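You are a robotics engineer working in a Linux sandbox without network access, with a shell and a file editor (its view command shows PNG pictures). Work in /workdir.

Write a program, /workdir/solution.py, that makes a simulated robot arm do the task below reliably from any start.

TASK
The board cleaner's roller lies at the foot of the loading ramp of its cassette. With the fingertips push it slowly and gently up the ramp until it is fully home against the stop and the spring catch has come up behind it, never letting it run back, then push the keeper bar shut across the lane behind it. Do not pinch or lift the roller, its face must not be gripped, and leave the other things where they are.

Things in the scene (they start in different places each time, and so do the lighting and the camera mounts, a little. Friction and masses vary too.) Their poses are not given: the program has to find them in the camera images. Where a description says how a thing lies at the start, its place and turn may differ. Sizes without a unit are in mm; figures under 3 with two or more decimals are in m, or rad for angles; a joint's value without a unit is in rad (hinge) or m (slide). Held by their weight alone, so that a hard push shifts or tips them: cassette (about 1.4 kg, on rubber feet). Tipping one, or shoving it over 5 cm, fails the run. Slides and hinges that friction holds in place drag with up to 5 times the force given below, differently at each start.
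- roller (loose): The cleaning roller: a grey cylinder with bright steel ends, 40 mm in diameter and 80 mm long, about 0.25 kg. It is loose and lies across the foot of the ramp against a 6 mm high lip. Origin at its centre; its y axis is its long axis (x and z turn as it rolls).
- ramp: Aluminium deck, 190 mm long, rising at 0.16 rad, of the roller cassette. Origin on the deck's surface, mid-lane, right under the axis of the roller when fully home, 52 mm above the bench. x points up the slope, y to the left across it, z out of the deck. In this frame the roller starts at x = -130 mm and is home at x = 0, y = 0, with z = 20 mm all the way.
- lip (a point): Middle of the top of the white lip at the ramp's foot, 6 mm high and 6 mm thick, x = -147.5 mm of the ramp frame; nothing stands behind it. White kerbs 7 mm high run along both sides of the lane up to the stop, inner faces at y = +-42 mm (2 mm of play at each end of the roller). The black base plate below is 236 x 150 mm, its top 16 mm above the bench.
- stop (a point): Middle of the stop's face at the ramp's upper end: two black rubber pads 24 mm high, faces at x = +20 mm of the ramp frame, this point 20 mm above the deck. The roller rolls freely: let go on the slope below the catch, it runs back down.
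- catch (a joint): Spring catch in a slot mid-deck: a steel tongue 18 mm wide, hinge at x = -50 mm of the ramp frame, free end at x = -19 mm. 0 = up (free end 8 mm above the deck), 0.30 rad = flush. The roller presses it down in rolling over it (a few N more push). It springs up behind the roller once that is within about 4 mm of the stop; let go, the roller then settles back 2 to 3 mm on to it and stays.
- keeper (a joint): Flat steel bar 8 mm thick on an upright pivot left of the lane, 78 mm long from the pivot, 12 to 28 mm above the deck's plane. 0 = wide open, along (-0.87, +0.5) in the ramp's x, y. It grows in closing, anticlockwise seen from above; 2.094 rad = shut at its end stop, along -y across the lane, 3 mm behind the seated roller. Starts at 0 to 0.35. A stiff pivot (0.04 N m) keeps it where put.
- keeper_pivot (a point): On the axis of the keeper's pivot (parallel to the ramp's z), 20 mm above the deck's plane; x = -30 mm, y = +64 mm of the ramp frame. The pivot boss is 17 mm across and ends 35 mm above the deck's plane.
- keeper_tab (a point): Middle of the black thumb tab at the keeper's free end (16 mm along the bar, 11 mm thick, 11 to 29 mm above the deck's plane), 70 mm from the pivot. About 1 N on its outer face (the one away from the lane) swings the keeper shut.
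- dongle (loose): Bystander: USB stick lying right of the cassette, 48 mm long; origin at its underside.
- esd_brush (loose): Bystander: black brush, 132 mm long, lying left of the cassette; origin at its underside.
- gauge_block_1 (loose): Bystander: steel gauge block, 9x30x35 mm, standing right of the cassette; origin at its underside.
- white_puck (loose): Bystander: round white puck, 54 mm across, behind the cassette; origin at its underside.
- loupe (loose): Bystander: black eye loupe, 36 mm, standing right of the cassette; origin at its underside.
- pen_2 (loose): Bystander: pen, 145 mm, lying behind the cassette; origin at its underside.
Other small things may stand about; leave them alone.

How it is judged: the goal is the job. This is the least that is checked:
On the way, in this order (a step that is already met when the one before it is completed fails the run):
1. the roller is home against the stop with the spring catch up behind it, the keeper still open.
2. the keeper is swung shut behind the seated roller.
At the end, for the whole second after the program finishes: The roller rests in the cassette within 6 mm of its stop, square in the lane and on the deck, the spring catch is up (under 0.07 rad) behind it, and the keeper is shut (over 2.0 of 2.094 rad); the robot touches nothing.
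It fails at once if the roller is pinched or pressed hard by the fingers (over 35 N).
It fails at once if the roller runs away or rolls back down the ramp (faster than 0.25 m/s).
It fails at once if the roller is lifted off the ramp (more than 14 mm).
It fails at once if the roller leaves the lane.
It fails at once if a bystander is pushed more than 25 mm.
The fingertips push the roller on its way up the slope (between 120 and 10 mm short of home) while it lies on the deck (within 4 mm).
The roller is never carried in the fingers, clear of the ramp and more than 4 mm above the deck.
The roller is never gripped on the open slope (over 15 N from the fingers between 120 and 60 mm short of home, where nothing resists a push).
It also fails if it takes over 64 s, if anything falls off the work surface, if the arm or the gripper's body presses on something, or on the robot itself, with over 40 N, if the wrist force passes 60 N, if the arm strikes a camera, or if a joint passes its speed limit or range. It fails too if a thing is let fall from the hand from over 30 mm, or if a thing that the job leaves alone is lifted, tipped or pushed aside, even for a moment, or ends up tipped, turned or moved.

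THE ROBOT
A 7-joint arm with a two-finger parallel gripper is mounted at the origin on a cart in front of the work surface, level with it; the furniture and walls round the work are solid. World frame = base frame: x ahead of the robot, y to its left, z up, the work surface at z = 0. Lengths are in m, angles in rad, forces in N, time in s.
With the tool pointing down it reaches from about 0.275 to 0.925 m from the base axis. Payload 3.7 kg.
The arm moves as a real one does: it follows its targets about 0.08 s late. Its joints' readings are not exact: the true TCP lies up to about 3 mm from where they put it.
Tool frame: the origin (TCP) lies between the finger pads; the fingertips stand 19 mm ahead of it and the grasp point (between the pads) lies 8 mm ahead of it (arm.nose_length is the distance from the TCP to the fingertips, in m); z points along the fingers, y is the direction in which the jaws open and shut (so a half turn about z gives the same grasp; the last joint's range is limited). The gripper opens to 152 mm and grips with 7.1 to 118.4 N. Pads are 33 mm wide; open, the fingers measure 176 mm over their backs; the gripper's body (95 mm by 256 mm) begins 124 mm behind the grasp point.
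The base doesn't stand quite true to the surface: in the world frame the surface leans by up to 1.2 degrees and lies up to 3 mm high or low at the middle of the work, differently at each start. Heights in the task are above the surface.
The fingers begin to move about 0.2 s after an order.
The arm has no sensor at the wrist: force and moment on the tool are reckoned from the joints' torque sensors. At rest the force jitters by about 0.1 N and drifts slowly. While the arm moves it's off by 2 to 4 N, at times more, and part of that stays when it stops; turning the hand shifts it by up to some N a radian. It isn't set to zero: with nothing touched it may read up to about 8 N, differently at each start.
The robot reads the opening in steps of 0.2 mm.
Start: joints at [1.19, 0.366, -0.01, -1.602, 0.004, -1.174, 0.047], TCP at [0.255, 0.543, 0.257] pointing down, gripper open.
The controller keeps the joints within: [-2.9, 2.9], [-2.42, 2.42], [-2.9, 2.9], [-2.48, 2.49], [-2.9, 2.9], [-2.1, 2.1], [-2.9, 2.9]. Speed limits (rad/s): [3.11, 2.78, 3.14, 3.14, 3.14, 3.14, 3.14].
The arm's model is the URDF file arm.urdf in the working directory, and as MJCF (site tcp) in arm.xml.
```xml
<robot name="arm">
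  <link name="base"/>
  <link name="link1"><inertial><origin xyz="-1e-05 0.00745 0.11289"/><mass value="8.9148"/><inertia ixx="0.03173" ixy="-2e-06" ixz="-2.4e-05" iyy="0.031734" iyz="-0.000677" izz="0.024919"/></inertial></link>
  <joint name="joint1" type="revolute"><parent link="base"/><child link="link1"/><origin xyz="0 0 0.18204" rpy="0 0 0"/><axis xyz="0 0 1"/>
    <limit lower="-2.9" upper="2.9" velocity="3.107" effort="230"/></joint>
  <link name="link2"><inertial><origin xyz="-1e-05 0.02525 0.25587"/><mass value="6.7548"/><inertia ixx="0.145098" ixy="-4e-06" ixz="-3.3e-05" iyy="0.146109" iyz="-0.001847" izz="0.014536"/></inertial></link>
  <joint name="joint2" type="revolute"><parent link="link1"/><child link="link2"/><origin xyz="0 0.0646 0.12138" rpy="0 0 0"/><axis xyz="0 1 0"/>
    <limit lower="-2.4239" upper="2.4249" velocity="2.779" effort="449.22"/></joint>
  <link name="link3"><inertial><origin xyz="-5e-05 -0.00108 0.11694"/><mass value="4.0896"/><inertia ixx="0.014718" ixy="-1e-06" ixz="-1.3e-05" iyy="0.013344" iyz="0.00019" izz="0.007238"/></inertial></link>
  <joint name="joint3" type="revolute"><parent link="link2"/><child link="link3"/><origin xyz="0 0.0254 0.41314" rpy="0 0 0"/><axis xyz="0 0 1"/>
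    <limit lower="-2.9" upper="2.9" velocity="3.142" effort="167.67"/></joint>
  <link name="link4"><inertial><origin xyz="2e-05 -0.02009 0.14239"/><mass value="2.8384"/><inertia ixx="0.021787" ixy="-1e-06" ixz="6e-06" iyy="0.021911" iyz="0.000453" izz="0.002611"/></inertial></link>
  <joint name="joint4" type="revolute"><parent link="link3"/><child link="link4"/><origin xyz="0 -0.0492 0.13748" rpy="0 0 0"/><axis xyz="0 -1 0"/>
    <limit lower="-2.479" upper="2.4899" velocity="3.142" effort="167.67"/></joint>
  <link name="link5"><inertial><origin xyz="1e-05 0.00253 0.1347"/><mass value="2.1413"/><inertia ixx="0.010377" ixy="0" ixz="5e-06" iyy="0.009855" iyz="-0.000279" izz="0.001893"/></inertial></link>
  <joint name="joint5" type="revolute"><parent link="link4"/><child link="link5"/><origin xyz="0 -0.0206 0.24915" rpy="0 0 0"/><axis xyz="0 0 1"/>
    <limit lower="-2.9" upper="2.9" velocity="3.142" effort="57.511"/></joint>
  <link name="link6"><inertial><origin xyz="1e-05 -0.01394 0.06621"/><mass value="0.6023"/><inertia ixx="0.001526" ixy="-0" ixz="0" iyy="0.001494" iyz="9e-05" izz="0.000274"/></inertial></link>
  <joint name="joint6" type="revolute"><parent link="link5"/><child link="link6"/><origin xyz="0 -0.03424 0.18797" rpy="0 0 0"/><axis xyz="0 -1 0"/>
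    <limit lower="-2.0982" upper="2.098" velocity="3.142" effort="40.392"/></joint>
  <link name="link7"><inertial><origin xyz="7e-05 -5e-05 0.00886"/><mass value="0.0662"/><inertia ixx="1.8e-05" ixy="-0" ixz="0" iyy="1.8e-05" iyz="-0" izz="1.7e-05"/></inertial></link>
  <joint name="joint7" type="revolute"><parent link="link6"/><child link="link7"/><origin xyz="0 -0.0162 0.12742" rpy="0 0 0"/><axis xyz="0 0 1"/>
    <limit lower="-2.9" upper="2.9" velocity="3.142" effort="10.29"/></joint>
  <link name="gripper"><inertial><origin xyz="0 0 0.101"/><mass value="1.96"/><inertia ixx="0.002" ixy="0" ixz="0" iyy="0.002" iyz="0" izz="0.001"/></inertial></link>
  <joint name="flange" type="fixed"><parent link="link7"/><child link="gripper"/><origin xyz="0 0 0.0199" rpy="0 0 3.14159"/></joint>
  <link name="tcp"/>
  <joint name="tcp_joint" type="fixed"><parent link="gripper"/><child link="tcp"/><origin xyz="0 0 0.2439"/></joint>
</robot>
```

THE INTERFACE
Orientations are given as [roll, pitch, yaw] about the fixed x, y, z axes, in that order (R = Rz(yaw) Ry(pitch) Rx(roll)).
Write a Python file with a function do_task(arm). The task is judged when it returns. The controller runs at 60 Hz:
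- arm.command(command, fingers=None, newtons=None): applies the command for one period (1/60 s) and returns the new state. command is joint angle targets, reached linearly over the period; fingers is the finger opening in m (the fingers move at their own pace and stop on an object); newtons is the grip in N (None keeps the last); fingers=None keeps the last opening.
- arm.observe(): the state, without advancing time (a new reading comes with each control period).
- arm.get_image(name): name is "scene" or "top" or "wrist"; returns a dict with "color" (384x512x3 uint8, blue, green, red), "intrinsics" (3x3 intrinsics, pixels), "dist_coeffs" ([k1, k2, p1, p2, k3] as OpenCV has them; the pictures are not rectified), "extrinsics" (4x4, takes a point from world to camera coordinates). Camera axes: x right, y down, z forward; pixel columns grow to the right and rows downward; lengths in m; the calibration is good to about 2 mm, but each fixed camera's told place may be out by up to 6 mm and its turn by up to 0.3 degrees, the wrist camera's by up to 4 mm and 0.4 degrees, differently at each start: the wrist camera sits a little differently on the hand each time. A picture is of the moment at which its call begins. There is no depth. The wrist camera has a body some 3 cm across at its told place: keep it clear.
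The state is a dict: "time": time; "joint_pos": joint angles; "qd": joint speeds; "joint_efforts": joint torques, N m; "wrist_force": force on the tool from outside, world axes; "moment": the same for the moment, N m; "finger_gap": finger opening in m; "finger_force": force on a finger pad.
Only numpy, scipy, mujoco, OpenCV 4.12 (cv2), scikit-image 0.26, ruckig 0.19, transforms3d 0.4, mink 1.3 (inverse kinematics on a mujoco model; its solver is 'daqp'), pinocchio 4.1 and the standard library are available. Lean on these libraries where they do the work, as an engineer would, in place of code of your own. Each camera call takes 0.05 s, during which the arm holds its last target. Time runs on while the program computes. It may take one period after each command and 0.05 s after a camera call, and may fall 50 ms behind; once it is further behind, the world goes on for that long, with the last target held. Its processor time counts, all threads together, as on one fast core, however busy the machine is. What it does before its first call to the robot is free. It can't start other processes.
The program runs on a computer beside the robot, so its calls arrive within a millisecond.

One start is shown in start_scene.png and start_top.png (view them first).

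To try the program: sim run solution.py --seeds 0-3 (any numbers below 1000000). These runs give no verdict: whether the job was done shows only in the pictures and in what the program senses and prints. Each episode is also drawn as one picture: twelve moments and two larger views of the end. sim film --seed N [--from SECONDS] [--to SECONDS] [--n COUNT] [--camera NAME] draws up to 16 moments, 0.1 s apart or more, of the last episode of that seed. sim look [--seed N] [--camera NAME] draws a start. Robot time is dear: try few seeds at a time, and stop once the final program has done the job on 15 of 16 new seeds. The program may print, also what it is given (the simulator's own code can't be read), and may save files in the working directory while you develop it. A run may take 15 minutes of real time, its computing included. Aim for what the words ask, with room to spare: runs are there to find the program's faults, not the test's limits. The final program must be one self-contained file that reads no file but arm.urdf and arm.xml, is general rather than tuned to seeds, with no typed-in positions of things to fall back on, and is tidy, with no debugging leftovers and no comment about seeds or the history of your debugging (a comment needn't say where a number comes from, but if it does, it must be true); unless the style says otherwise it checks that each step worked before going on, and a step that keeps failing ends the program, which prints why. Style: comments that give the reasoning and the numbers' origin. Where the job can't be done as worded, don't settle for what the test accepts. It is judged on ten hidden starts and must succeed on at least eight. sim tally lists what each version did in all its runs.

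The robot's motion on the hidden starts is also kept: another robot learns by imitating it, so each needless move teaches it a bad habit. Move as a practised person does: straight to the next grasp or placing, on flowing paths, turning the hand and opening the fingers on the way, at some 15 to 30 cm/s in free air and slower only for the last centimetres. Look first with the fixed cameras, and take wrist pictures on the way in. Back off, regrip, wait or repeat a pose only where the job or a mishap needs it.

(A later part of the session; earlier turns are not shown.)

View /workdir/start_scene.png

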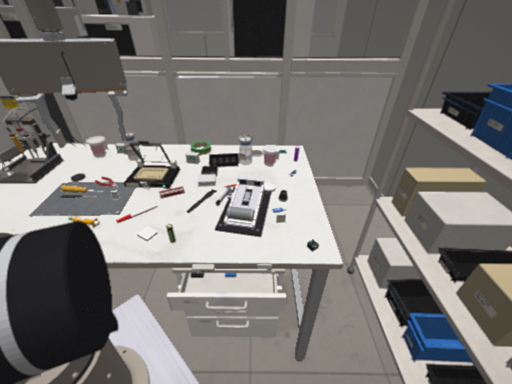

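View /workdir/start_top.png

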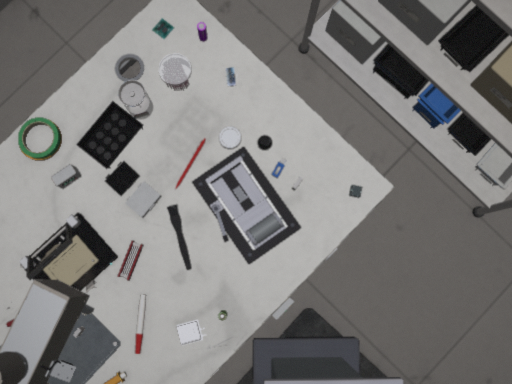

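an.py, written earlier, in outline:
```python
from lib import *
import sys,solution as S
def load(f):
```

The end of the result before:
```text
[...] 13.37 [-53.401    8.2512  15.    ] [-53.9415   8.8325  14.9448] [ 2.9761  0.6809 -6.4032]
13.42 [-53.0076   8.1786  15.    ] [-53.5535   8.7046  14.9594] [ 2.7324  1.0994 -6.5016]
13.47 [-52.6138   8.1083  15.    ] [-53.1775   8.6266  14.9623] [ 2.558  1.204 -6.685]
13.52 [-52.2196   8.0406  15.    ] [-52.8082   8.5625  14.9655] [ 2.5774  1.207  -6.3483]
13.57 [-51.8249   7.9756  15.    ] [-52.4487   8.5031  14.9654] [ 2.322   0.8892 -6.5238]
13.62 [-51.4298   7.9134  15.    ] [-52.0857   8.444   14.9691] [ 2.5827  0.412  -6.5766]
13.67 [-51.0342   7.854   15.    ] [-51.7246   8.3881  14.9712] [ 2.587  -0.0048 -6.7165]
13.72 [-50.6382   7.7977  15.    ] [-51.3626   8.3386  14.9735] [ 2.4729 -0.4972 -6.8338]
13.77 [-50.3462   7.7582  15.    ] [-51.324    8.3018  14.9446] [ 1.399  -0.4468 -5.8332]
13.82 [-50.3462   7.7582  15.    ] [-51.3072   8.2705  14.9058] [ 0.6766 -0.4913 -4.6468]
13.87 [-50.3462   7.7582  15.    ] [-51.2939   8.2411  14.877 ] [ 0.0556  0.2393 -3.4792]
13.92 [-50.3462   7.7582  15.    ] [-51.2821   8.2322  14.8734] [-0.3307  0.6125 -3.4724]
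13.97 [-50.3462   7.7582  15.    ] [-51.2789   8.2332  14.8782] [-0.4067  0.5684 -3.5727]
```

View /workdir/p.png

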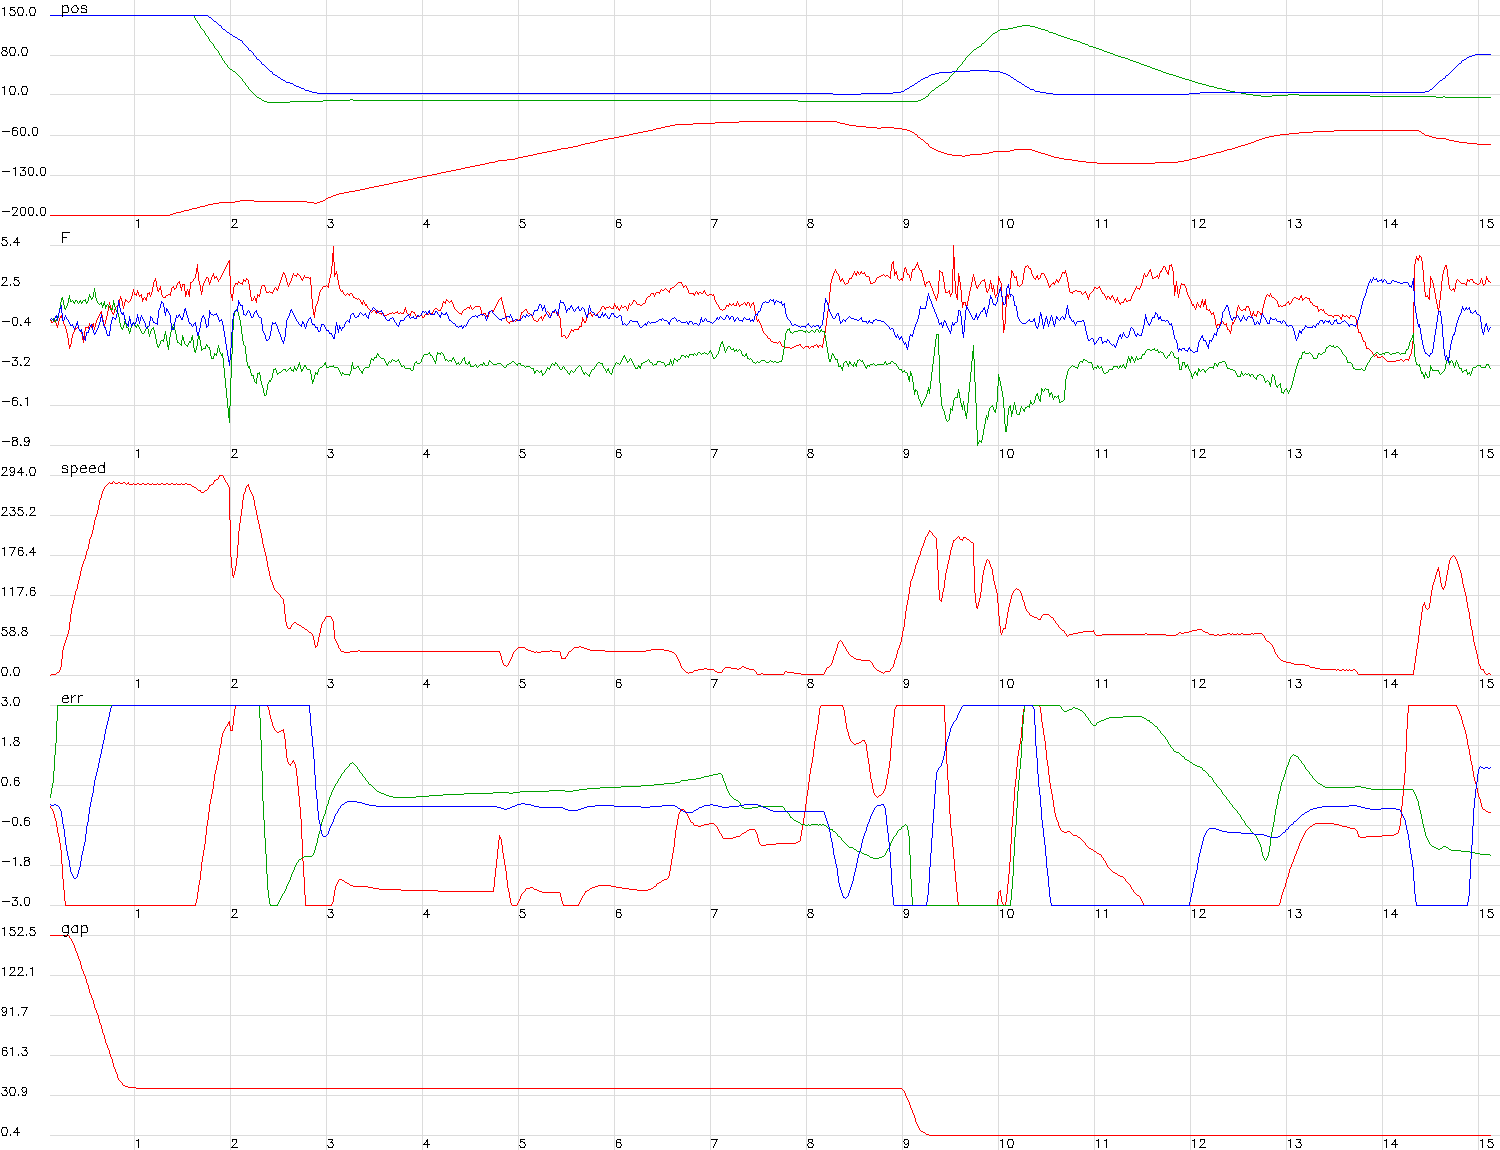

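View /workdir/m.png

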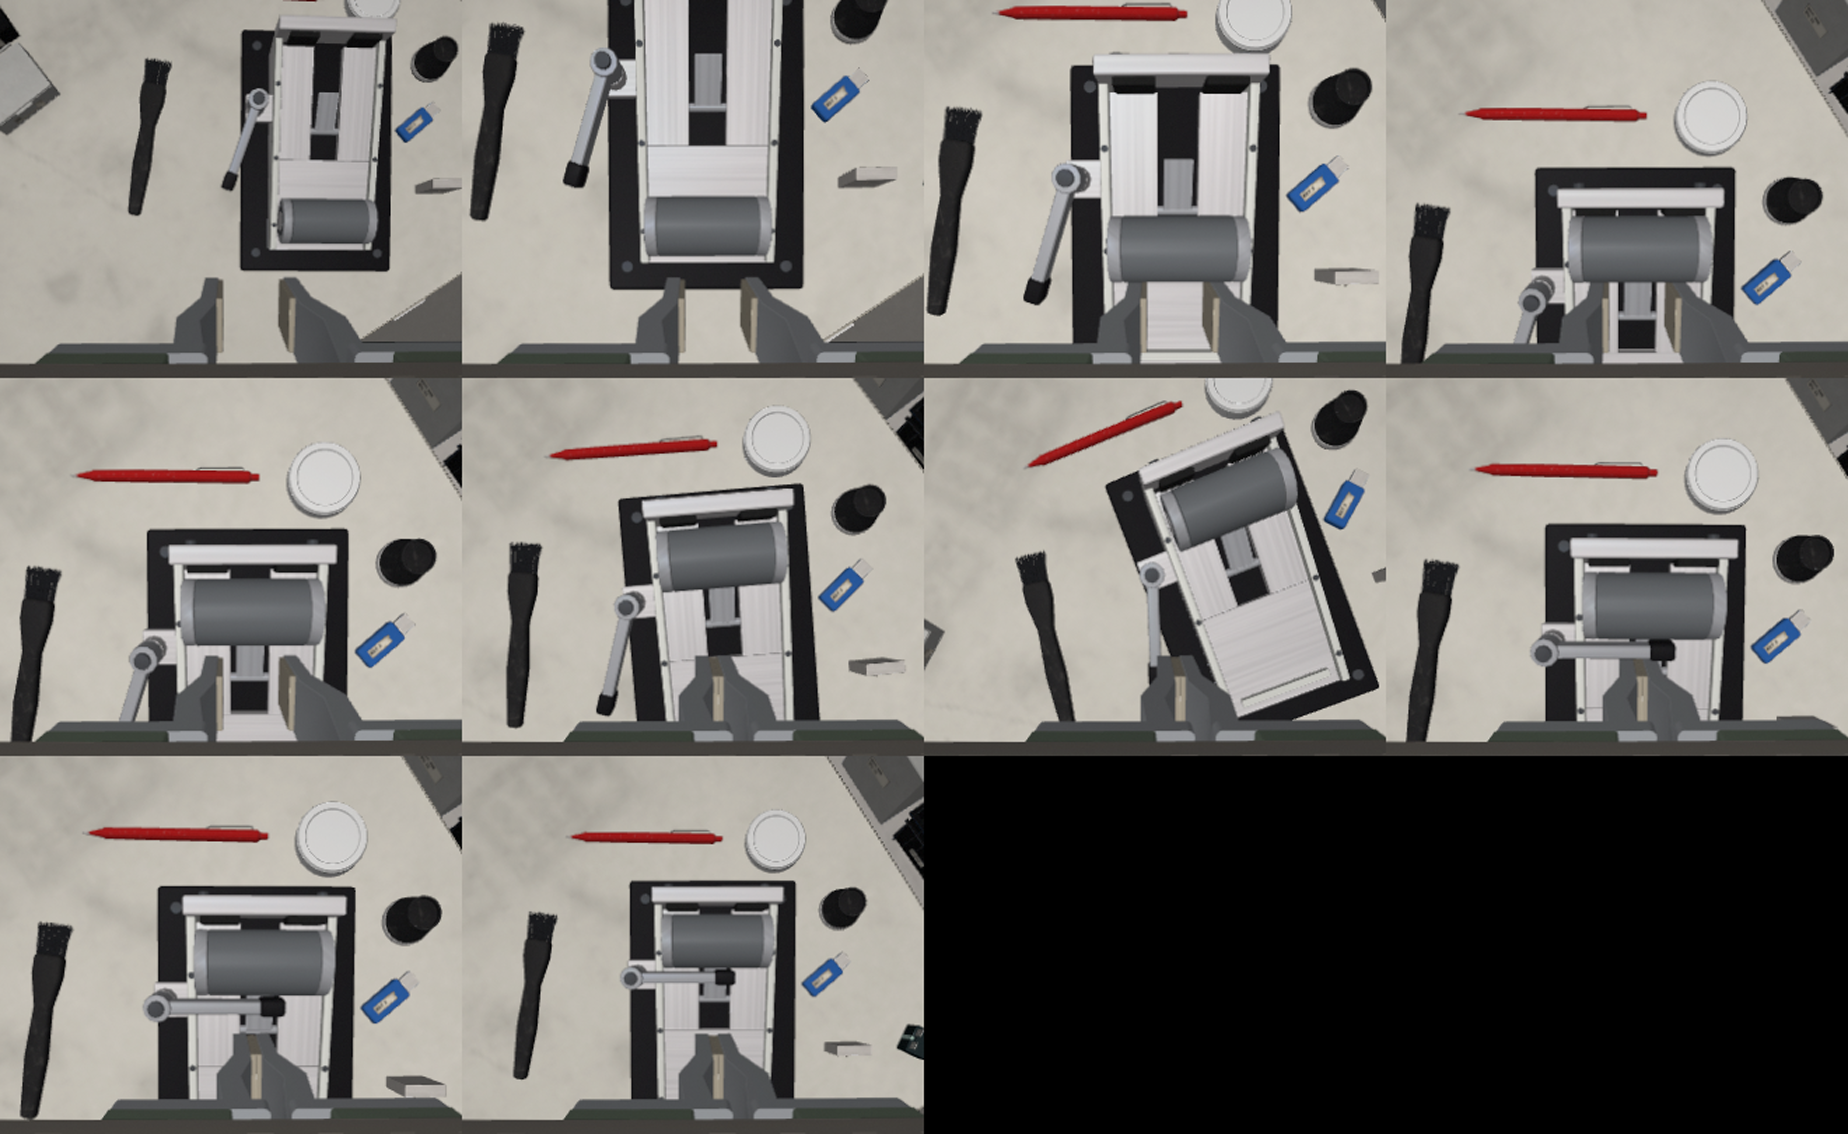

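```bash
cd /workdir; sim film --seed 0 --from 5.9 --to 7.4 --n 16 --camera wrist; python -c "
from an import *
log,ims,C,t,cmd,act,F=load('d/run_2.pk')
W=[ims[i][2]['color'][110:240,170:360] for i in(5,6,9,10)]
cv2.imwrite('m.png',cv2.resize(np.vstack([np.hstack(W[:2]),np.hstack(W[2:])]),None,fx=4,fy=4,interpolation=cv2.INTER_CUBIC))"; ls -t pics|head -1; cp pics/$(ls -t pics|head -1) f.png
```

View /workdir/f.png

View /workdir/m.png

```text
picture: /workdir/pics/part_0_0.png
part_0_0.png
```

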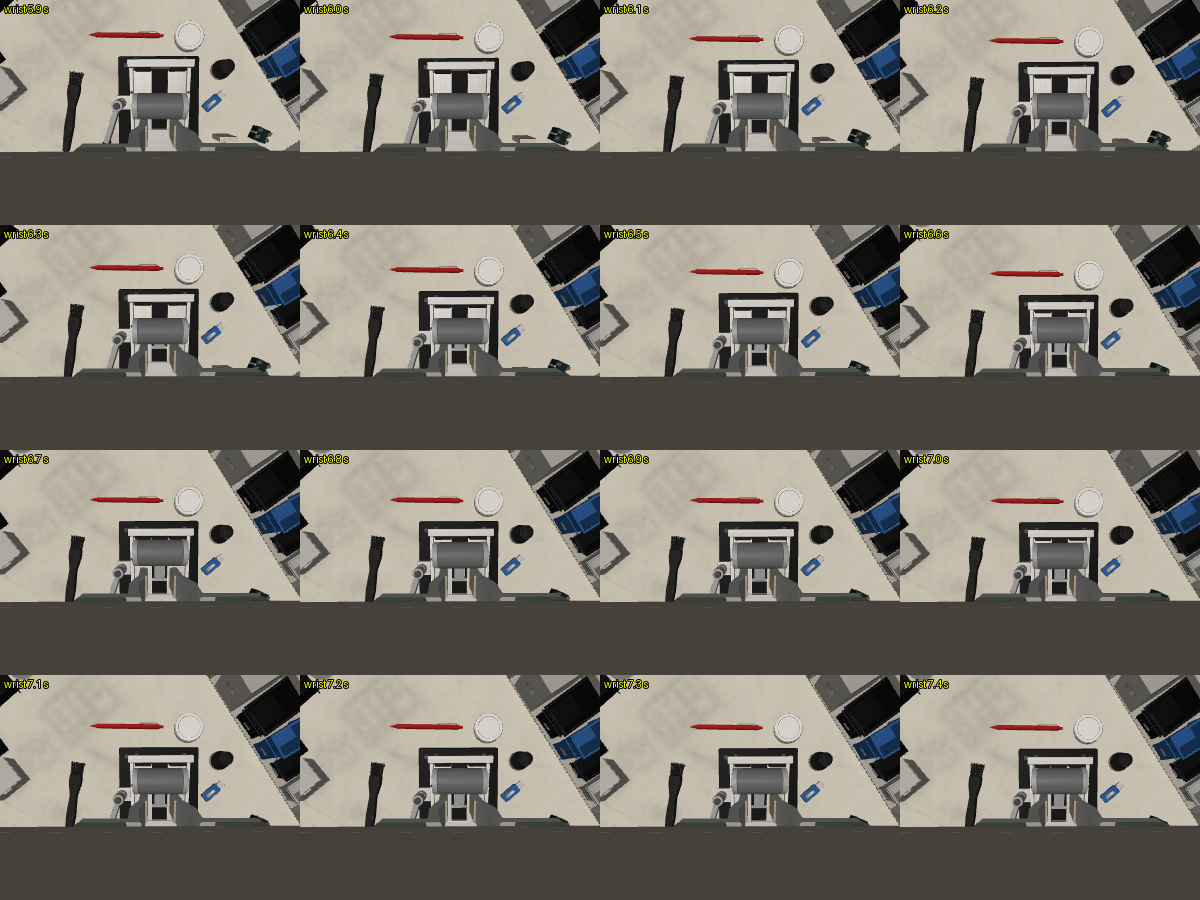

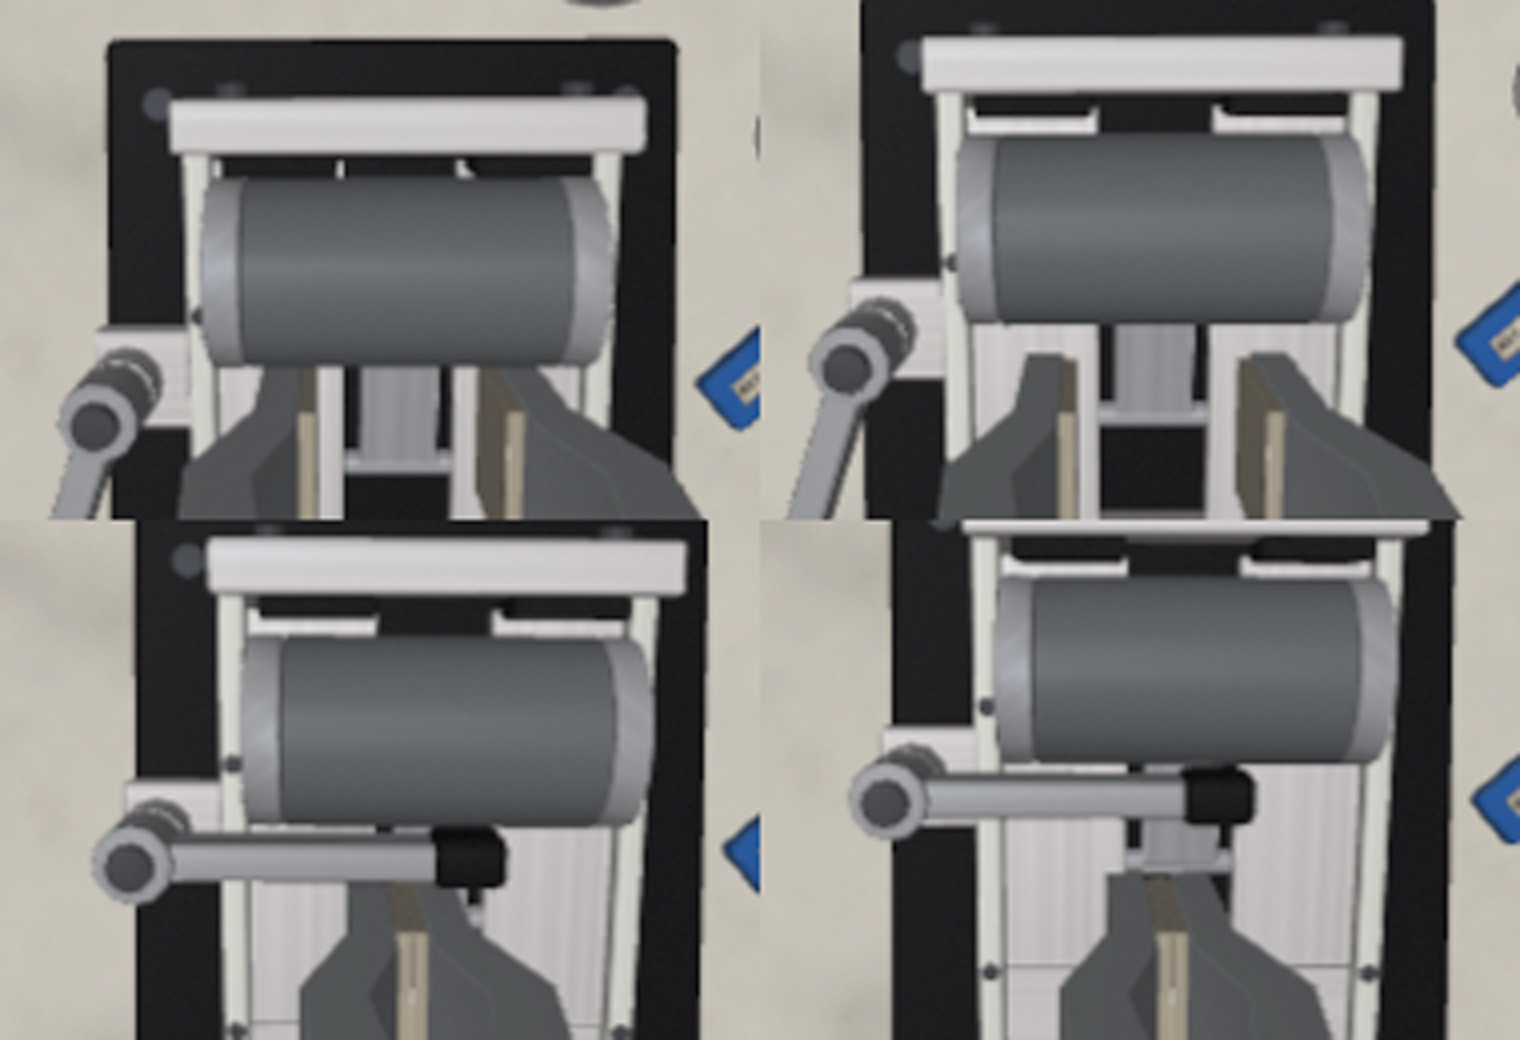

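```bash
cd /workdir; cat > solution.py <<'E'
"""Push the cleaning roller up its ramp on to the catch, then swing the keeper shut.

The top camera finds the cassette roughly.  The wrist camera, first tied to the
fingertips that it sees, then fixes the ramp's frame from a picture taken on
the way in.  All motion is laid out in that frame.  The end stops of the roller
and the keeper are felt, and each result is checked in a wrist picture.
"""
from collections import deque, namedtuple

import cv2
import mink
import mujoco
import numpy as np
from numpy.linalg import inv, norm
from scipy.interpolate import PchipInterpolator
from scipy.ndimage import map_coordinates
from scipy.optimize import least_squares
from scipy.spatial.transform import Rotation

cv2.setNumThreads(1)

MM = 1e-3
DT = 1 / 60
TRIES = 3
X, Y, Z = np.eye(3)


class Failure(Exception):
    """A step could not be done; the message says why."""


def pose(rotvec=(0, 0, 0), place=(0, 0, 0)):
    T = np.eye(4)
    T[:3, :3] = cv2.Rodrigues(np.array(rotvec, float))[0]
    T[:3, 3] = place
    return T


def apply(T, points):
    return points @ T[:3, :3].T + T[:3, 3]


# ---------------------------------------------------------------- geometry
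# Sizes from the task.  Coordinates are in the ramp's frame unless said otherwise.
RAMP_ON_BENCH = pose(-0.16 * Y, 52 * MM * Z)
PLATE_TOP = 16 * MM
ROLLER_RADIUS = 20 * MM
ROLLER_START = -130 * MM
PIVOT = np.array([-30, 64, 0]) * MM
KEEPER_OPEN = np.radians(150)        # the bar's direction at angle 0: (-0.87, 0.5)
KEEPER_SHUT = 2.094
TAB_HALF_THICKNESS = 5.5 * MM
NOSE = 19 * MM                       # TCP to fingertips
FINGER_HALF_WIDTH = 16.5 * MM
FINGER_THICKNESS = 12 * MM           # (176 over the backs - 152 opening) / 2

Edges = namedtuple("Edges", "points along dark")


def make_edges(segments, spacing):
    """Sample (from, to, direction of the darker side) segments, given in mm."""
    rows = []
    for a, b, dark in segments:
        a, b = np.array(a) * MM, np.array(b) * MM
        length = norm(b - a)
        rows += [(p, (b - a) / length, dark) for p in np.linspace(a, b, int(length / spacing) + 2)]
    return Edges(*np.array(rows).transpose(1, 0, 2))


def cassette_edges():
    """The cassette's black-against-bright edges: plate, kerbs and slot.

    What the task does not give was triangulated from wrist pictures: the plate
    spans x = -178..58 of the level frame under the ramp's origin, the kerbs
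    are 6 mm wide, and the slot is 26 mm wide and begins at x = -75.
    """
    def on_plate(x, y):
        return apply(inv(RAMP_ON_BENCH), np.array([x * MM, y * MM, PLATE_TOP])) / MM

    segments = [(on_plate(-178, -70), on_plate(-178, 70), X),
                (on_plate(58, -70), on_plate(58, 70), -X),
                ((-75, -10, 0), (-75, 10, 0), X)]
    for s in (1, -1):
        segments += [(on_plate(-173, 75 * s), on_plate(53, 75 * s), -s * Y),
                     ((-152, 48 * s, 7), (15, 48 * s, 7), s * Y),
                     ((-72, 13 * s, 0), (-57, 13 * s, 0), -s * Y),
                     ((-15, 13 * s, 0), (12, 13 * s, 0), -s * Y)]
    return make_edges(segments, 4 * MM)


def finger_edges(gap):
    """Outline of the fingertips against the bright bench, in the tool's frame."""
    w, tip, half = FINGER_HALF_WIDTH / MM, NOSE / MM, gap / 2 / MM
    segments = []
    for s in (1, -1):
        segments += [((w, s * (half + 5), tip), (w, s * (half + 10), tip), -X),
                     ((w - 4, s * half, tip), (4 - w, s * half, tip), s * Y)]
    return make_edges(segments, 1 * MM)


def keeper_frame(angle):
    """Origin on the pivot, x along the bar, y the way it closes."""
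    return pose((KEEPER_OPEN + angle) * Z, PIVOT)


def hidden_by(box, eye, points):
    """Which sight lines from the eye to the points cross the box (two corners, in mm)."""
    crossings = (np.array(box)[:, None] * MM - eye) / (points - eye + 1e-12)
    enter, leave = crossings.min(axis=0).max(axis=1), crossings.max(axis=0).min(axis=1)
    return (enter < leave) & (enter < 1) & (leave > 0)


CASSETTE = cassette_edges()


# ------------------------------------------------------------------ vision
MIN_CONTRAST = 15     # grey levels: above the noise, far below black against aluminium
GOOD_FIT = 0.6        # share of the model's edge points that must lie on edges in the picture


class View:
    """One picture, with the camera's pose and the hand's pose and opening at that moment."""

    def __init__(self, image, correction, tool, gap):
        self.grey = cv2.cvtColor(image["color"], cv2.COLOR_BGR2GRAY).astype(np.float32)
        self.K = np.array(image["intrinsics"], float)
        self.distortion = np.array(image["dist_coeffs"], float)
        self.from_world = correction @ np.array(image["extrinsics"])
        self.tool, self.gap = tool, gap

    def project(self, to_camera, points):
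        flat = apply(to_camera, points.reshape(-1, 3))
        uv = cv2.projectPoints(flat, np.zeros(3), np.zeros(3), self.K, self.distortion)[0]
        return uv.reshape(points.shape[:-1] + (2,))

    def sample(self, uv):
        return map_coordinates(self.grey, [uv[..., 1], uv[..., 0]], order=1, mode="nearest")

    def shade(self, to_camera, points):
        return self.sample(self.project(to_camera, points))

    def contains(self, uv, margin=4):
        return ((uv > margin) & (uv < np.array(self.grey.shape[::-1]) - 1 - margin)).all(axis=-1)

    def outline(self, to_camera, edges):
        """Pixels of the edge points, and unit normals towards their dark side."""
        uv = self.project(to_camera, edges.points)
        tangent = self.project(to_camera, edges.points + MM * edges.along) - uv
        dark = self.project(to_camera, edges.points + MM * edges.dark) - uv
        normal = tangent[:, ::-1] * (1, -1) / norm(tangent, axis=1, keepdims=True)
        return uv, normal * np.sign((normal * dark).sum(axis=1, keepdims=True))

    def step(self, uv, normal):
        """Fall in brightness over the 2 px across an edge."""
        return self.sample(uv - normal) - self.sample(uv + normal)


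def spread(tilt_deg, yaw_deg, shift_mm, height_mm):
    """Prior standard deviations of a pose, as (turn, shift)."""
    return np.r_[np.radians([tilt_deg, tilt_deg, yaw_deg]), np.array([shift_mm, shift_mm, height_mm]) * MM]


def fit_edges(view, before, after, edges, sigma, search):
    """Find the small motion D for which before @ D @ after lays the edges on the picture.

    sigma is the prior spread of D and search the reach in px.  Returns D and
    the share of the edge points that were found within 1 px.
    """
    # Slide the whole outline first, so that no point locks on a neighbouring edge.
    uv, normal = view.outline(before @ after, edges)
    span = np.arange(-search, search + 1, 1.5)
    shifts = np.stack(np.meshgrid(span, span), axis=-1).reshape(-1, 1, 2)
    votes = np.clip(view.step(uv[::2] + shifts, normal[::2]), 0, 4 * MIN_CONTRAST).sum(axis=1)
    uv = uv + shifts[votes.argmax()]

    def locate(x):
        return view.project(before @ pose(*(x * sigma).reshape(2, 3)) @ after, edges.points)

    def residuals(x, seen, found):
        misfit = ((locate(x) - seen) * normal).sum(axis=1)[found]
        # arcsinh leaves errors of a fraction of a pixel as they are and tames outliers.
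        return np.r_[np.arcsinh(2 * misfit) / 2, x]

    x = np.zeros(6)
    for reach in (5, 2.5, 2):
        offsets = np.arange(-reach, reach + 0.01, 0.25)
        steps = view.step(uv[:, None] + offsets[:, None] * normal[:, None], normal[:, None])
        peak = steps.max(axis=1, keepdims=True)
        found = peak[:, 0] > MIN_CONTRAST
        # Sub-pixel place: centroid of the upper half of the strongest step.
        near = np.abs(offsets - offsets[steps.argmax(axis=1)][:, None]) <= 1.5
        weight = np.clip(steps - peak / 2, 0, None) * near + 1e-9
        seen = uv + normal * (weight @ offsets / weight.sum(axis=1))[:, None]
        x = least_squares(residuals, x, args=(seen, found), method="lm", ftol=1e-3, xtol=1e-3).x
        uv = locate(x)
    close = np.abs(((uv - seen) * normal).sum(axis=1)) < 1
    return pose(*(x * sigma).reshape(2, 3)), np.mean(found & close)


def refine_ramp(view, ramp, sigma, search, roller_x):
    """Fit the ramp's frame to the cassette's edges that are in sight; None if they don't fit."""
    to_camera = view.from_world @ ramp
    eye, points = inv(to_camera)[:3, 3], CASSETTE.points
    visible = view.contains(view.project(to_camera, points))
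    roller = roller_x / MM
    for box in (((-157, -48, -40), (25, 48, -1)),                   # ramp
                ((18, -51, -40), (38, 51, 30)),                     # stop
                ((-112, 50, -30), (-14, 108, 38)),                  # open keeper
                ((roller - 22, -43, 0), (roller + 22, 43, 32))):    # roller
        visible &= ~hidden_by(box, eye, points)
    to_tool = inv(view.tool) @ ramp
    outer = view.gap / 2 / MM + 26      # the fingers flare above their pads
    for box in (((-20, -outer, -120), (20, outer, 22)),             # fingers
                ((-50, -200, -200), (50, 200, -95))):               # gripper's body and slides
        visible &= ~hidden_by(box, apply(to_tool, eye), apply(to_tool, points))
    if visible.sum() < 30:
        return None
    edges = Edges(*(part[visible] for part in CASSETTE))
    motion, share = fit_edges(view, to_camera, np.eye(4), edges, sigma, search)
    return ramp @ motion if share > GOOD_FIT else None


def find_ramp(view):
    """Search the bench within the arm's reach for the cassette, at every turn; None if not found."""
    cell = 6 * MM
    xs, ys = np.arange(0.2, 1.05, cell), np.arange(-0.6, 0.6, cell)
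    ground = view.shade(view.from_world, np.stack(np.broadcast_arrays(xs, ys[:, None], PLATE_TOP), axis=-1))

    # Plate, deck, slot and roller seen from above on the bright bench: extents (mm) and shade.
    corner = np.array([-190, -90])
    template = np.ones((30, 44), np.float32)
    for x0, x1, half, shade in ((-178, 58, 75, 0), (-155, 32, 48, 1), (-75, 20, 13, 0.2), (-151, -111, 40, 0.5)):
        (c0, r0), (c1, r1) = np.rint((np.array([[x0, -half], [x1, half]]) - corner) * MM / cell).astype(int)
        template[r0:r1, c0:c1] = shade

    size = int(np.hypot(*ground.shape))
    matches = []
    for degrees in range(0, 360, 6):
        warp = cv2.getRotationMatrix2D((len(xs) / 2, len(ys) / 2), degrees, 1)
        warp[:, 2] += (size - np.array(ground.shape[::-1])) / 2
        turned = cv2.warpAffine(ground, warp, (size, size), borderValue=float(ground.mean()))
        _, score, _, at = cv2.minMaxLoc(cv2.matchTemplate(turned, template, cv2.TM_CCOEFF_NORMED))
        x, y = (xs[0], ys[0]) + cell * cv2.invertAffineTransform(warp) @ np.r_[at - corner * MM / cell - 0.5, 1]
        matches.append((score, np.radians(degrees), x, y))
    _, yaw, x, y = max(matches)
    # From this far the bench's lean and height can't be told, so the prior holds them.
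    return refine_ramp(view, pose(yaw * Z, (x, y, 0)) @ RAMP_ON_BENCH, spread(0.3, 4, 8, 1), 3, ROLLER_START)


def find_roller(view, ramp):
    """The roller's x, from its two outlines against the bright deck; None if not seen."""
    to_camera = view.from_world @ ramp
    eye = inv(to_camera)[:3, 3]
    xs = np.arange(-60, 4, 0.25) * MM
    ys = np.r_[-37:-14:4, 17:38:4] * MM        # the deck on both sides of the slot
    # A sight line grazes the roller where its surface normal is square to that line.
    sight = np.arctan2(eye[2] - ROLLER_RADIUS, eye[0] - xs)
    graze = np.arccos(ROLLER_RADIUS / np.hypot(eye[2] - ROLLER_RADIUS, eye[0] - xs))
    score = 0
    for angle in (sight + graze, sight - graze):
        outward = (np.outer(np.cos(angle), X) + np.outer(np.sin(angle), Z))[:, None]
        rim = xs[:, None, None] * X + ys[:, None] * Y + ROLLER_RADIUS * (Z + outward)
        contrast = view.shade(to_camera, rim + MM * outward) - view.shade(to_camera, rim - MM * outward)
        score = score + np.clip(contrast, 0, None).mean(axis=1) / 2
    return xs[score.argmax()] if score.max() > MIN_CONTRAST else None


def find_keeper(view, ramp):
    """The keeper's angle, from the outline of its steel bar and black tab; None if not seen."""
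    to_camera = view.from_world @ ramp
    angles = np.arange(-0.1, KEEPER_SHUT + 0.1, 0.01)
    frames = np.array([keeper_frame(angle) for angle in angles])
    out, across = frames[:, None, :3, 0], frames[:, None, :3, 1]
    eye_side = across @ (inv(to_camera)[:3, 3] - PIVOT) / MM

    def shade(radii, offset, height):
        return view.shade(to_camera, PIVOT + MM * (radii[:, None] * out + offset * across + height * Z))

    def outline(radii, half, bottom, top):
        """Brightness outside less inside, along both sides of a part of the keeper (mm)."""
        steps = []
        for s in (1, -1):
            # A side that faces the camera is in sight, and then its lower edge is the outline.
            height = np.where(s * eye_side > half, bottom, top)[..., None]
            steps.append(shade(radii, s * (half + 1), height) - shade(radii, s * (half - 1), height))
        return np.hstack(steps)

    bar, tab = np.arange(20, 58, 6), np.arange(65, 76, 2.5)
    # The bar is lighter than the plate but darker than the deck; nothing is darker than the tab.
    score = (np.abs(outline(bar, 4, 12, 28)).mean(axis=1)
             + np.clip(outline(tab, TAB_HALF_THICKNESS / MM, 11, 29), 0, None).mean(axis=1)) / 2
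    score *= shade(bar, 0, 28).mean(axis=1) - shade(tab, 0, 29).mean(axis=1) > MIN_CONTRAST
    return angles[score.argmax()] if score.max() > MIN_CONTRAST else None


# ------------------------------------------------------------------ motion
# A hand pose is six numbers in the ramp's frame: the point midway between the
# fingertips, and a turn away from HAND (fingers square to the deck, jaws
# across the lane, camera on the uphill side where it sees the work).
HAND = pose(np.pi * X) @ pose(place=-NOSE * Z)
ACCELERATION = 0.6
CRUISE = 0.28         # in free air
PUSH = 0.035          # with the roller
SWING = 0.07          # with the keeper
CREEP = 0.010         # on to an end stop

# The arm yields about 1 mm to 3 N.  So a stop is firmly felt at 3 N, and an
# overrun of 4 mm covers the error of sight yet can't shove the cassette far.
STOP_FORCE = 3.0
OVERRUN = 4 * MM
BLOCKED_FORCE = 15.0  # far above the few N that the job takes and the readings' 4 N of error


def hand(x, y, z, yaw=0.0):
    return np.array([x, y, z, 0, 0, yaw])


def plan(waypoints):
    """Iterator of hand poses, one per control period, through (pose, speed limit) waypoints.

    The monotone spline rounds the corners without overshooting on any axis, so
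    a height kept at two waypoints is kept between them too.
    """
    poses, limits = (np.array(column) for column in zip(*waypoints))
    knots = np.r_[0, np.cumsum(norm(np.diff(poses[:, :3], axis=0), axis=1) + 1e-6)]
    curve = PchipInterpolator(knots, poses)
    u = np.linspace(0, knots[-1], 1500)
    s = np.r_[0, np.cumsum(norm(np.diff(curve(u)[:, :3], axis=0), axis=1))]
    # Between two waypoints keep to the larger of their limits, and brake in time for each.
    ceiling = np.maximum(limits[:-1], limits[1:])[np.searchsorted(knots[1:-1], u)]
    braking = np.sqrt(limits ** 2 + 2 * ACCELERATION * np.abs(s[:, None] - np.interp(knots, u, s))).min(axis=1)
    speed = np.minimum(ceiling, braking)
    t = np.r_[0, np.cumsum(2 * np.diff(s) / (speed[1:] + speed[:-1]))]
    return iter(curve(np.interp(np.arange(DT, t[-1] + DT, DT), t, u)))


class Robot:
    """Moves the hand in the ramp's frame, whose estimate may improve on the way."""

    def __init__(self, arm):
        model = mujoco.MjModel.from_xml_path("arm.xml")
        self.reach = mink.FrameTask("tcp", "site", position_cost=1.0, orientation_cost=0.05)
        # The spare joint is spent on keeping the elbow upright.
        self.posture = mink.PostureTask(model, cost=[0, 0, 0.002, 0, 0, 0, 0])
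        self.posture.set_target(np.zeros(model.nq))
        self.limits = [mink.ConfigurationLimit(model, min_distance_from_limits=0.02),
                       mink.VelocityLimit(model, {model.joint(i).name: 2.0 for i in range(model.njnt)})]
        self.arm = arm
        self.state = arm.observe()
        self.sensed = mink.Configuration(model, np.array(self.state["joint_pos"]))
        self.target = mink.Configuration(model, np.array(self.state["joint_pos"]))
        self.forces = deque([self.state["wrist_force"]], maxlen=4)
        self.correction = np.eye(4)     # of the wrist camera's told pose
        self.gap = None                 # the opening being ordered
        self.ramp = self.easing = self.frame = self.pose = None

    def start_in(self, ramp):
        """Take the first estimate of the ramp's frame, and express the hand's pose in it."""
        self.ramp = self.easing = self.frame = ramp
        self.pose = self.actual_pose()

    def tool(self):
        self.sensed.update(np.array(self.state["joint_pos"]))
        return self.sensed.get_transform_frame_to_world("tcp", "site").as_matrix()

    def actual_pose(self):
        T = inv(self.ramp) @ self.tool() @ inv(HAND)
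        return np.r_[T[:3, 3], Rotation.from_matrix(T[:3, :3]).as_rotvec()]

    def force(self):
        """Smoothed force on the tool along the ramp's axes; only its changes mean anything."""
        return np.mean(self.forces, axis=0) @ self.ramp[:3, :3]

    def picture(self, name="wrist"):
        self.state = self.arm.observe()
        correction = self.correction if name == "wrist" else np.eye(4)
        return View(self.arm.get_image(name), correction, self.tool(), self.state["finger_gap"])

    def move(self, hand_pose):
        # Two lags of 0.08 s ease a new estimate of the ramp in without a jerk.
        self.easing = self.easing + (self.ramp - self.easing) * DT / 0.08
        self.frame = self.frame + (self.easing - self.frame) * DT / 0.08
        self.pose = hand_pose
        self.reach.set_target(mink.SE3.from_matrix(self.frame @ pose(hand_pose[3:], hand_pose[:3]) @ HAND))
        velocity = mink.solve_ik(self.target, [self.reach, self.posture], DT, "daqp", damping=1e-6, limits=self.limits)
        self.target.integrate_inplace(velocity, DT)
        self.state = self.arm.command(self.target.q, self.gap)
        self.forces.append(self.state["wrist_force"])

    def follow(self, path, until=lambda: False):
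        """Go on along a planned path to its end, or until the condition holds."""
        unloaded = self.force()
        for hand_pose in path:
            self.move(hand_pose)
            if norm(self.force() - unloaded) > BLOCKED_FORCE:
                raise Failure("something blocks the hand")
            if until():
                return

    def press(self, path, stop_x):
        """Finish a path that creeps uphill into an end stop, expected with the hand at stop_x.

        The force reading shifts with the way the joints move, so its zero is
        taken during the same creep, just short of the stop.
        """
        self.follow(path, until=lambda: self.pose[0] > stop_x - 3.5 * MM)
        free = self.force()[0]
        self.follow(path, until=lambda: free - self.force()[0] > STOP_FORCE and self.actual_pose()[0] > stop_x - 2 * MM)


# ----------------------------------------------------------------- the job
# Two fingertips 36 mm apart keep the roller square, straddle the 18 mm catch
# and stay 12 mm inside the kerbs.  The jaws' edges do the pushing, so the
# roller is never between the pads.
PUSH_GAP = 36 * MM
# Tips above the 6 mm lip and the 8 mm catch, but below the roller's axis at 20 mm.
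PUSH_HEIGHT = 13 * MM
HOME_X = -ROLLER_RADIUS - FINGER_HALF_WIDTH     # the hand's x with the roller at its stop
SEATED = -5.5 * MM                              # on the catch the roller rests at -2 to -3 mm

# The hand dips up to 5 mm where a joint reverses.  These heights allow for that
# above the kerbs and catch (8 mm) and above the keeper (29 mm).
KEEPER_HEIGHT = 17 * MM
HOP_HEIGHT = 44 * MM
TAB_RADIUS = 68 * MM     # just inside the tab's middle, so that an error can't slip off its end
SHUT_ENOUGH = KEEPER_SHUT - 0.05


def in_lane(x, z=PUSH_HEIGHT):
    return hand(x, 0, z)


def at_keeper(angle, z=KEEPER_HEIGHT):
    """The shut fingers with their front right corner on the tab's outer face.

    The face turns by 120 degrees and a square corner can follow only 90, so the
    hand turns by 35, ending flat against the shut keeper.
    """
    yaw = np.radians(35) * (angle / KEEPER_SHUT - 1)
    contact = apply(keeper_frame(angle), np.array([TAB_RADIUS, -TAB_HALF_THICKNESS, 0]))
    x, y, _ = contact - apply(pose(yaw * Z), np.array([FINGER_HALF_WIDTH, -FINGER_THICKNESS, 0]))
    return hand(x, y, z, yaw)


def creep_to(stop):
    """Waypoints of the last 6 mm before an end stop, and of the overrun."""
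    return [(stop - hand(6 * MM, 0, 0), CREEP), (stop + hand(OVERRUN, 0, 0), CREEP)]


def survey(robot):
    """Before moving: find the cassette, and tie the wrist camera to the fingertips."""
    for _ in range(TRIES):
        ramp = find_ramp(robot.picture("top"))
        if ramp is not None:
            break
    else:
        raise Failure("the cassette is not to be seen from above")
    robot.start_in(ramp)

    # The camera's told pose is up to 4 mm and 0.4 degrees out; the priors are half of that.
    # Should the tips not stand out, the clearances still allow for the told pose.
    view = robot.picture()
    correction, share = fit_edges(view, np.eye(4), view.from_world @ view.tool,
                                  finger_edges(view.gap), spread(0.2, 0.2, 2, 2), 9)
    if share > GOOD_FIT:
        robot.correction = correction


def look_on_the_way_in(robot, path):
    """Fix the ramp's frame while the hand is still above the roller; returns the keeper's angle."""
    for height in (0.10, 0.08, 0.06):
        robot.follow(path, until=lambda: robot.pose[2] < height)
        view = robot.picture()
        # The top camera's errors come to some 15 mm on the bench, about 15 px here.
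        ramp = refine_ramp(view, robot.ramp, spread(0.6, 1, 8, 4), 21, ROLLER_START)
        keeper = None if ramp is None else find_keeper(view, ramp)
        if keeper is not None:
            robot.ramp = ramp
            return keeper
    raise Failure("the wrist camera does not make out the cassette and its keeper")


def look_at_home_end(robot):
    """A wrist picture of the ramp's upper end, which also renews the frame after a push."""
    view = robot.picture()
    ramp = refine_ramp(view, robot.ramp, spread(0.2, 0.5, 3, 1.5), 9, 0)
    if ramp is not None:
        robot.ramp = ramp
    return view


def roller_is_seated(view, ramp):
    x = find_roller(view, ramp)
    return x is not None and x > SEATED


def seat_roller(robot):
    """One sweep down behind the roller and up the ramp; returns the open keeper's angle."""
    touch = ROLLER_START + HOME_X
    robot.gap = PUSH_GAP
    # The hand comes down 20 mm or more behind the roller, already heading uphill,
    # and is steady at the pushing speed when it touches.
    path = plan([(robot.pose, 0),
                 ((robot.pose + in_lane(touch - 0.03, 0.13)) / 2 + hand(0, 0, 0.02), CRUISE),
                 (hand(touch - 0.028, 0.03, 0.10), 0.20),
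                 (in_lane(touch - 0.026, 0.045), 0.12),
                 (in_lane(touch - 0.020, 0.019), 0.05),
                 (in_lane(touch - 0.011), PUSH),
                 (in_lane(HOME_X - 0.012), PUSH)] + creep_to(in_lane(HOME_X)))
    keeper = look_on_the_way_in(robot, path)

    for _ in range(TRIES):
        robot.press(path, HOME_X)
        # Ease off with the tips still low: only the catch can then hold the roller
        # on the slope, and if it is not up the roller just follows the fingers.
        robot.follow(plan([(robot.pose, 0), (in_lane(HOME_X - 0.025), PUSH)]),
                     until=lambda: robot.actual_pose()[0] < HOME_X - 0.009)
        if roller_is_seated(look_at_home_end(robot), robot.ramp):
            return keeper
        path = plan([(robot.pose, 0), (in_lane(HOME_X - 0.008), PUSH)] + creep_to(in_lane(HOME_X)))
    raise Failure("the catch does not hold the roller")


def shut_keeper(robot, angle):
    """Hop over the keeper, sweep it shut along its arc, and draw back to look."""
    robot.gap = 0.0
    shut = at_keeper(KEEPER_SHUT)
    lift_off = [(robot.pose, PUSH), (robot.pose + hand(-0.012, 0.002, 0.014), 0.12)]
    for _ in range(TRIES):
        # 0.14 rad is 10 mm of clearance at the tab while the fingers come down.
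        above = at_keeper(angle - 0.17, HOP_HEIGHT)
        crossing = 0.6 * robot.pose + 0.4 * above
        crossing[2] = HOP_HEIGHT
        arc = np.linspace(min(angle, KEEPER_SHUT - 0.2) - 0.03, KEEPER_SHUT - 0.16, 14)
        path = plan(lift_off + [(crossing, 0.22), (above, 0.10), (at_keeper(arc[0] - 0.11, KEEPER_HEIGHT + 0.005), SWING)]
                    + [(at_keeper(a), SWING) for a in arc] + creep_to(shut))
        robot.press(path, shut[0])

        # Off the tab first, then up, so as not to drag it.
        robot.follow(plan([(robot.pose, 0), (shut + hand(-0.012, 0, 0.003), 0.10), (shut + hand(-0.025, 0, 0.03), 0.18),
                           (shut + hand(-0.030, 0, 0.06), 0)]))
        view = look_at_home_end(robot)
        angle = find_keeper(view, robot.ramp)
        if not roller_is_seated(view, robot.ramp):
            raise Failure("the roller is not seen on its catch any more")
        if angle is None:
            raise Failure("the keeper is not to be seen")
        if angle > SHUT_ENOUGH:
            return
        lift_off = [(robot.pose, 0)]
    raise Failure(f"the keeper stays at {angle:.2f} rad")


def do_task(arm):
    robot = Robot(arm)
    try:
        survey(robot)
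        keeper = seat_roller(robot)
        shut_keeper(robot, keeper)
    except Failure as why:
        print(f"Stopped: {why}.")
    else:
        print("The roller is on its catch and the keeper is shut.")
E
cat > t2.py <<'E'
from an import *
import time
log,ims,C,t,cmd,act,F=load('d/run_2.pk')
for i,(n,st,im,ramp) in enumerate(ims[2:]):
    v=S.View(im,C,fk(st['joint_pos']),st['finger_gap'])
    t0=time.process_time();r=S.refine_ramp(v,ramp,S.spread(.6,1,8,4) if i==0 else S.spread(.2,.5,3,1.5),21 if i==0 else 9,[-.13,-.13,-.07][i] if i<3 else 0);t1=time.process_time()
    print(i,r[:3,3],S.find_roller(v,r),S.find_keeper(v,r),round(t1-t0,3),round(time.process_time()-t1,3))
o,l=pickle.load(open('d/p2.pk','rb'))
for x in o[2:7]:
    v=S.View(x['wrist'],C,fk(x['s']['joint_pos']),x['s']['finger_gap']);r=S.refine_ramp(v,ramp,S.spread(.6,1,8,4),21,-.13);print(S.find_keeper(v,r),S.find_roller(v,r))
for s in range(100,124):
    im=dict(o[0]['top']);im['color']=cv2.imread(f'tops/{s}.png');r=S.find_ramp(S.View(im,np.eye(4),fk(o[0]['s']['joint_pos']),.15));print(s,None if r is None else r[:2,3],end='; ')
E
python t2.py
```

```text
0 [0.6299 0.1478 0.0492] None 0.17999999999999985 0.042 0.024
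1 [0.6298 0.1465 0.0497] -0.05825 0.17999999999999985 0.032 0.025
2 [0.6297 0.146  0.0496] None 0.17999999999999985 0.032 0.025
3 [0.6302 0.1462 0.0487] 0.0 1.7399999999999989 0.026 0.024
4 [0.6302 0.1462 0.049 ] -0.003 2.109999999999999 0.028 0.024
5 [0.6304 0.1466 0.049 ] -0.003 0.17999999999999985 0.026 0.024
6 [0.6301 0.1467 0.0492] -0.0025 0.18999999999999986 0.026 0.025
7 [0.6302 0.1463 0.0487] -0.00275 2.0999999999999988 0.02 0.024
8 [0.6303 0.1464 0.0487] -0.00275 2.089999999999999 0.025 0.024
9 [0.6303 0.1471 0.0488] -0.00275 2.0999999999999988 0.023 0.024
0.17999999999999985 None
0.17999999999999985 None
0.17999999999999985 None
0.1599999999999999 None
0.1599999999999999 None
100 [0.6642 0.173 ]; 101 [0.6421 0.2197]; 102 [0.6498 0.1577]; 103 [0.6121 0.1744]; 104 [0.6416 0.1722]; 105 [0.6444 0.2683]; 106 [0.6499 0.1857]; 107 [0.6656 0.2203]; 108 [0.625  0.1254]; 109 [0.5141 0.2503]; 110 [0.6249 0.19  ]; 111 [0.6278 0.2387]; 112 [0.6553 0.1737]; 113 [0.671  0.1994]; 114 [0.6242 0.1546]; 115 [0.6398 0.1468]; 116 [0.6144 0.1498]; 117 [0.613  0.2224]; 118 [0.661  0.2576]; 119 [0.5952 0.2648]; 120 [0.584  0.2326]; 121 None; 122 [0.6259 0.1483]; 123 [0.6093 0.1706];
```

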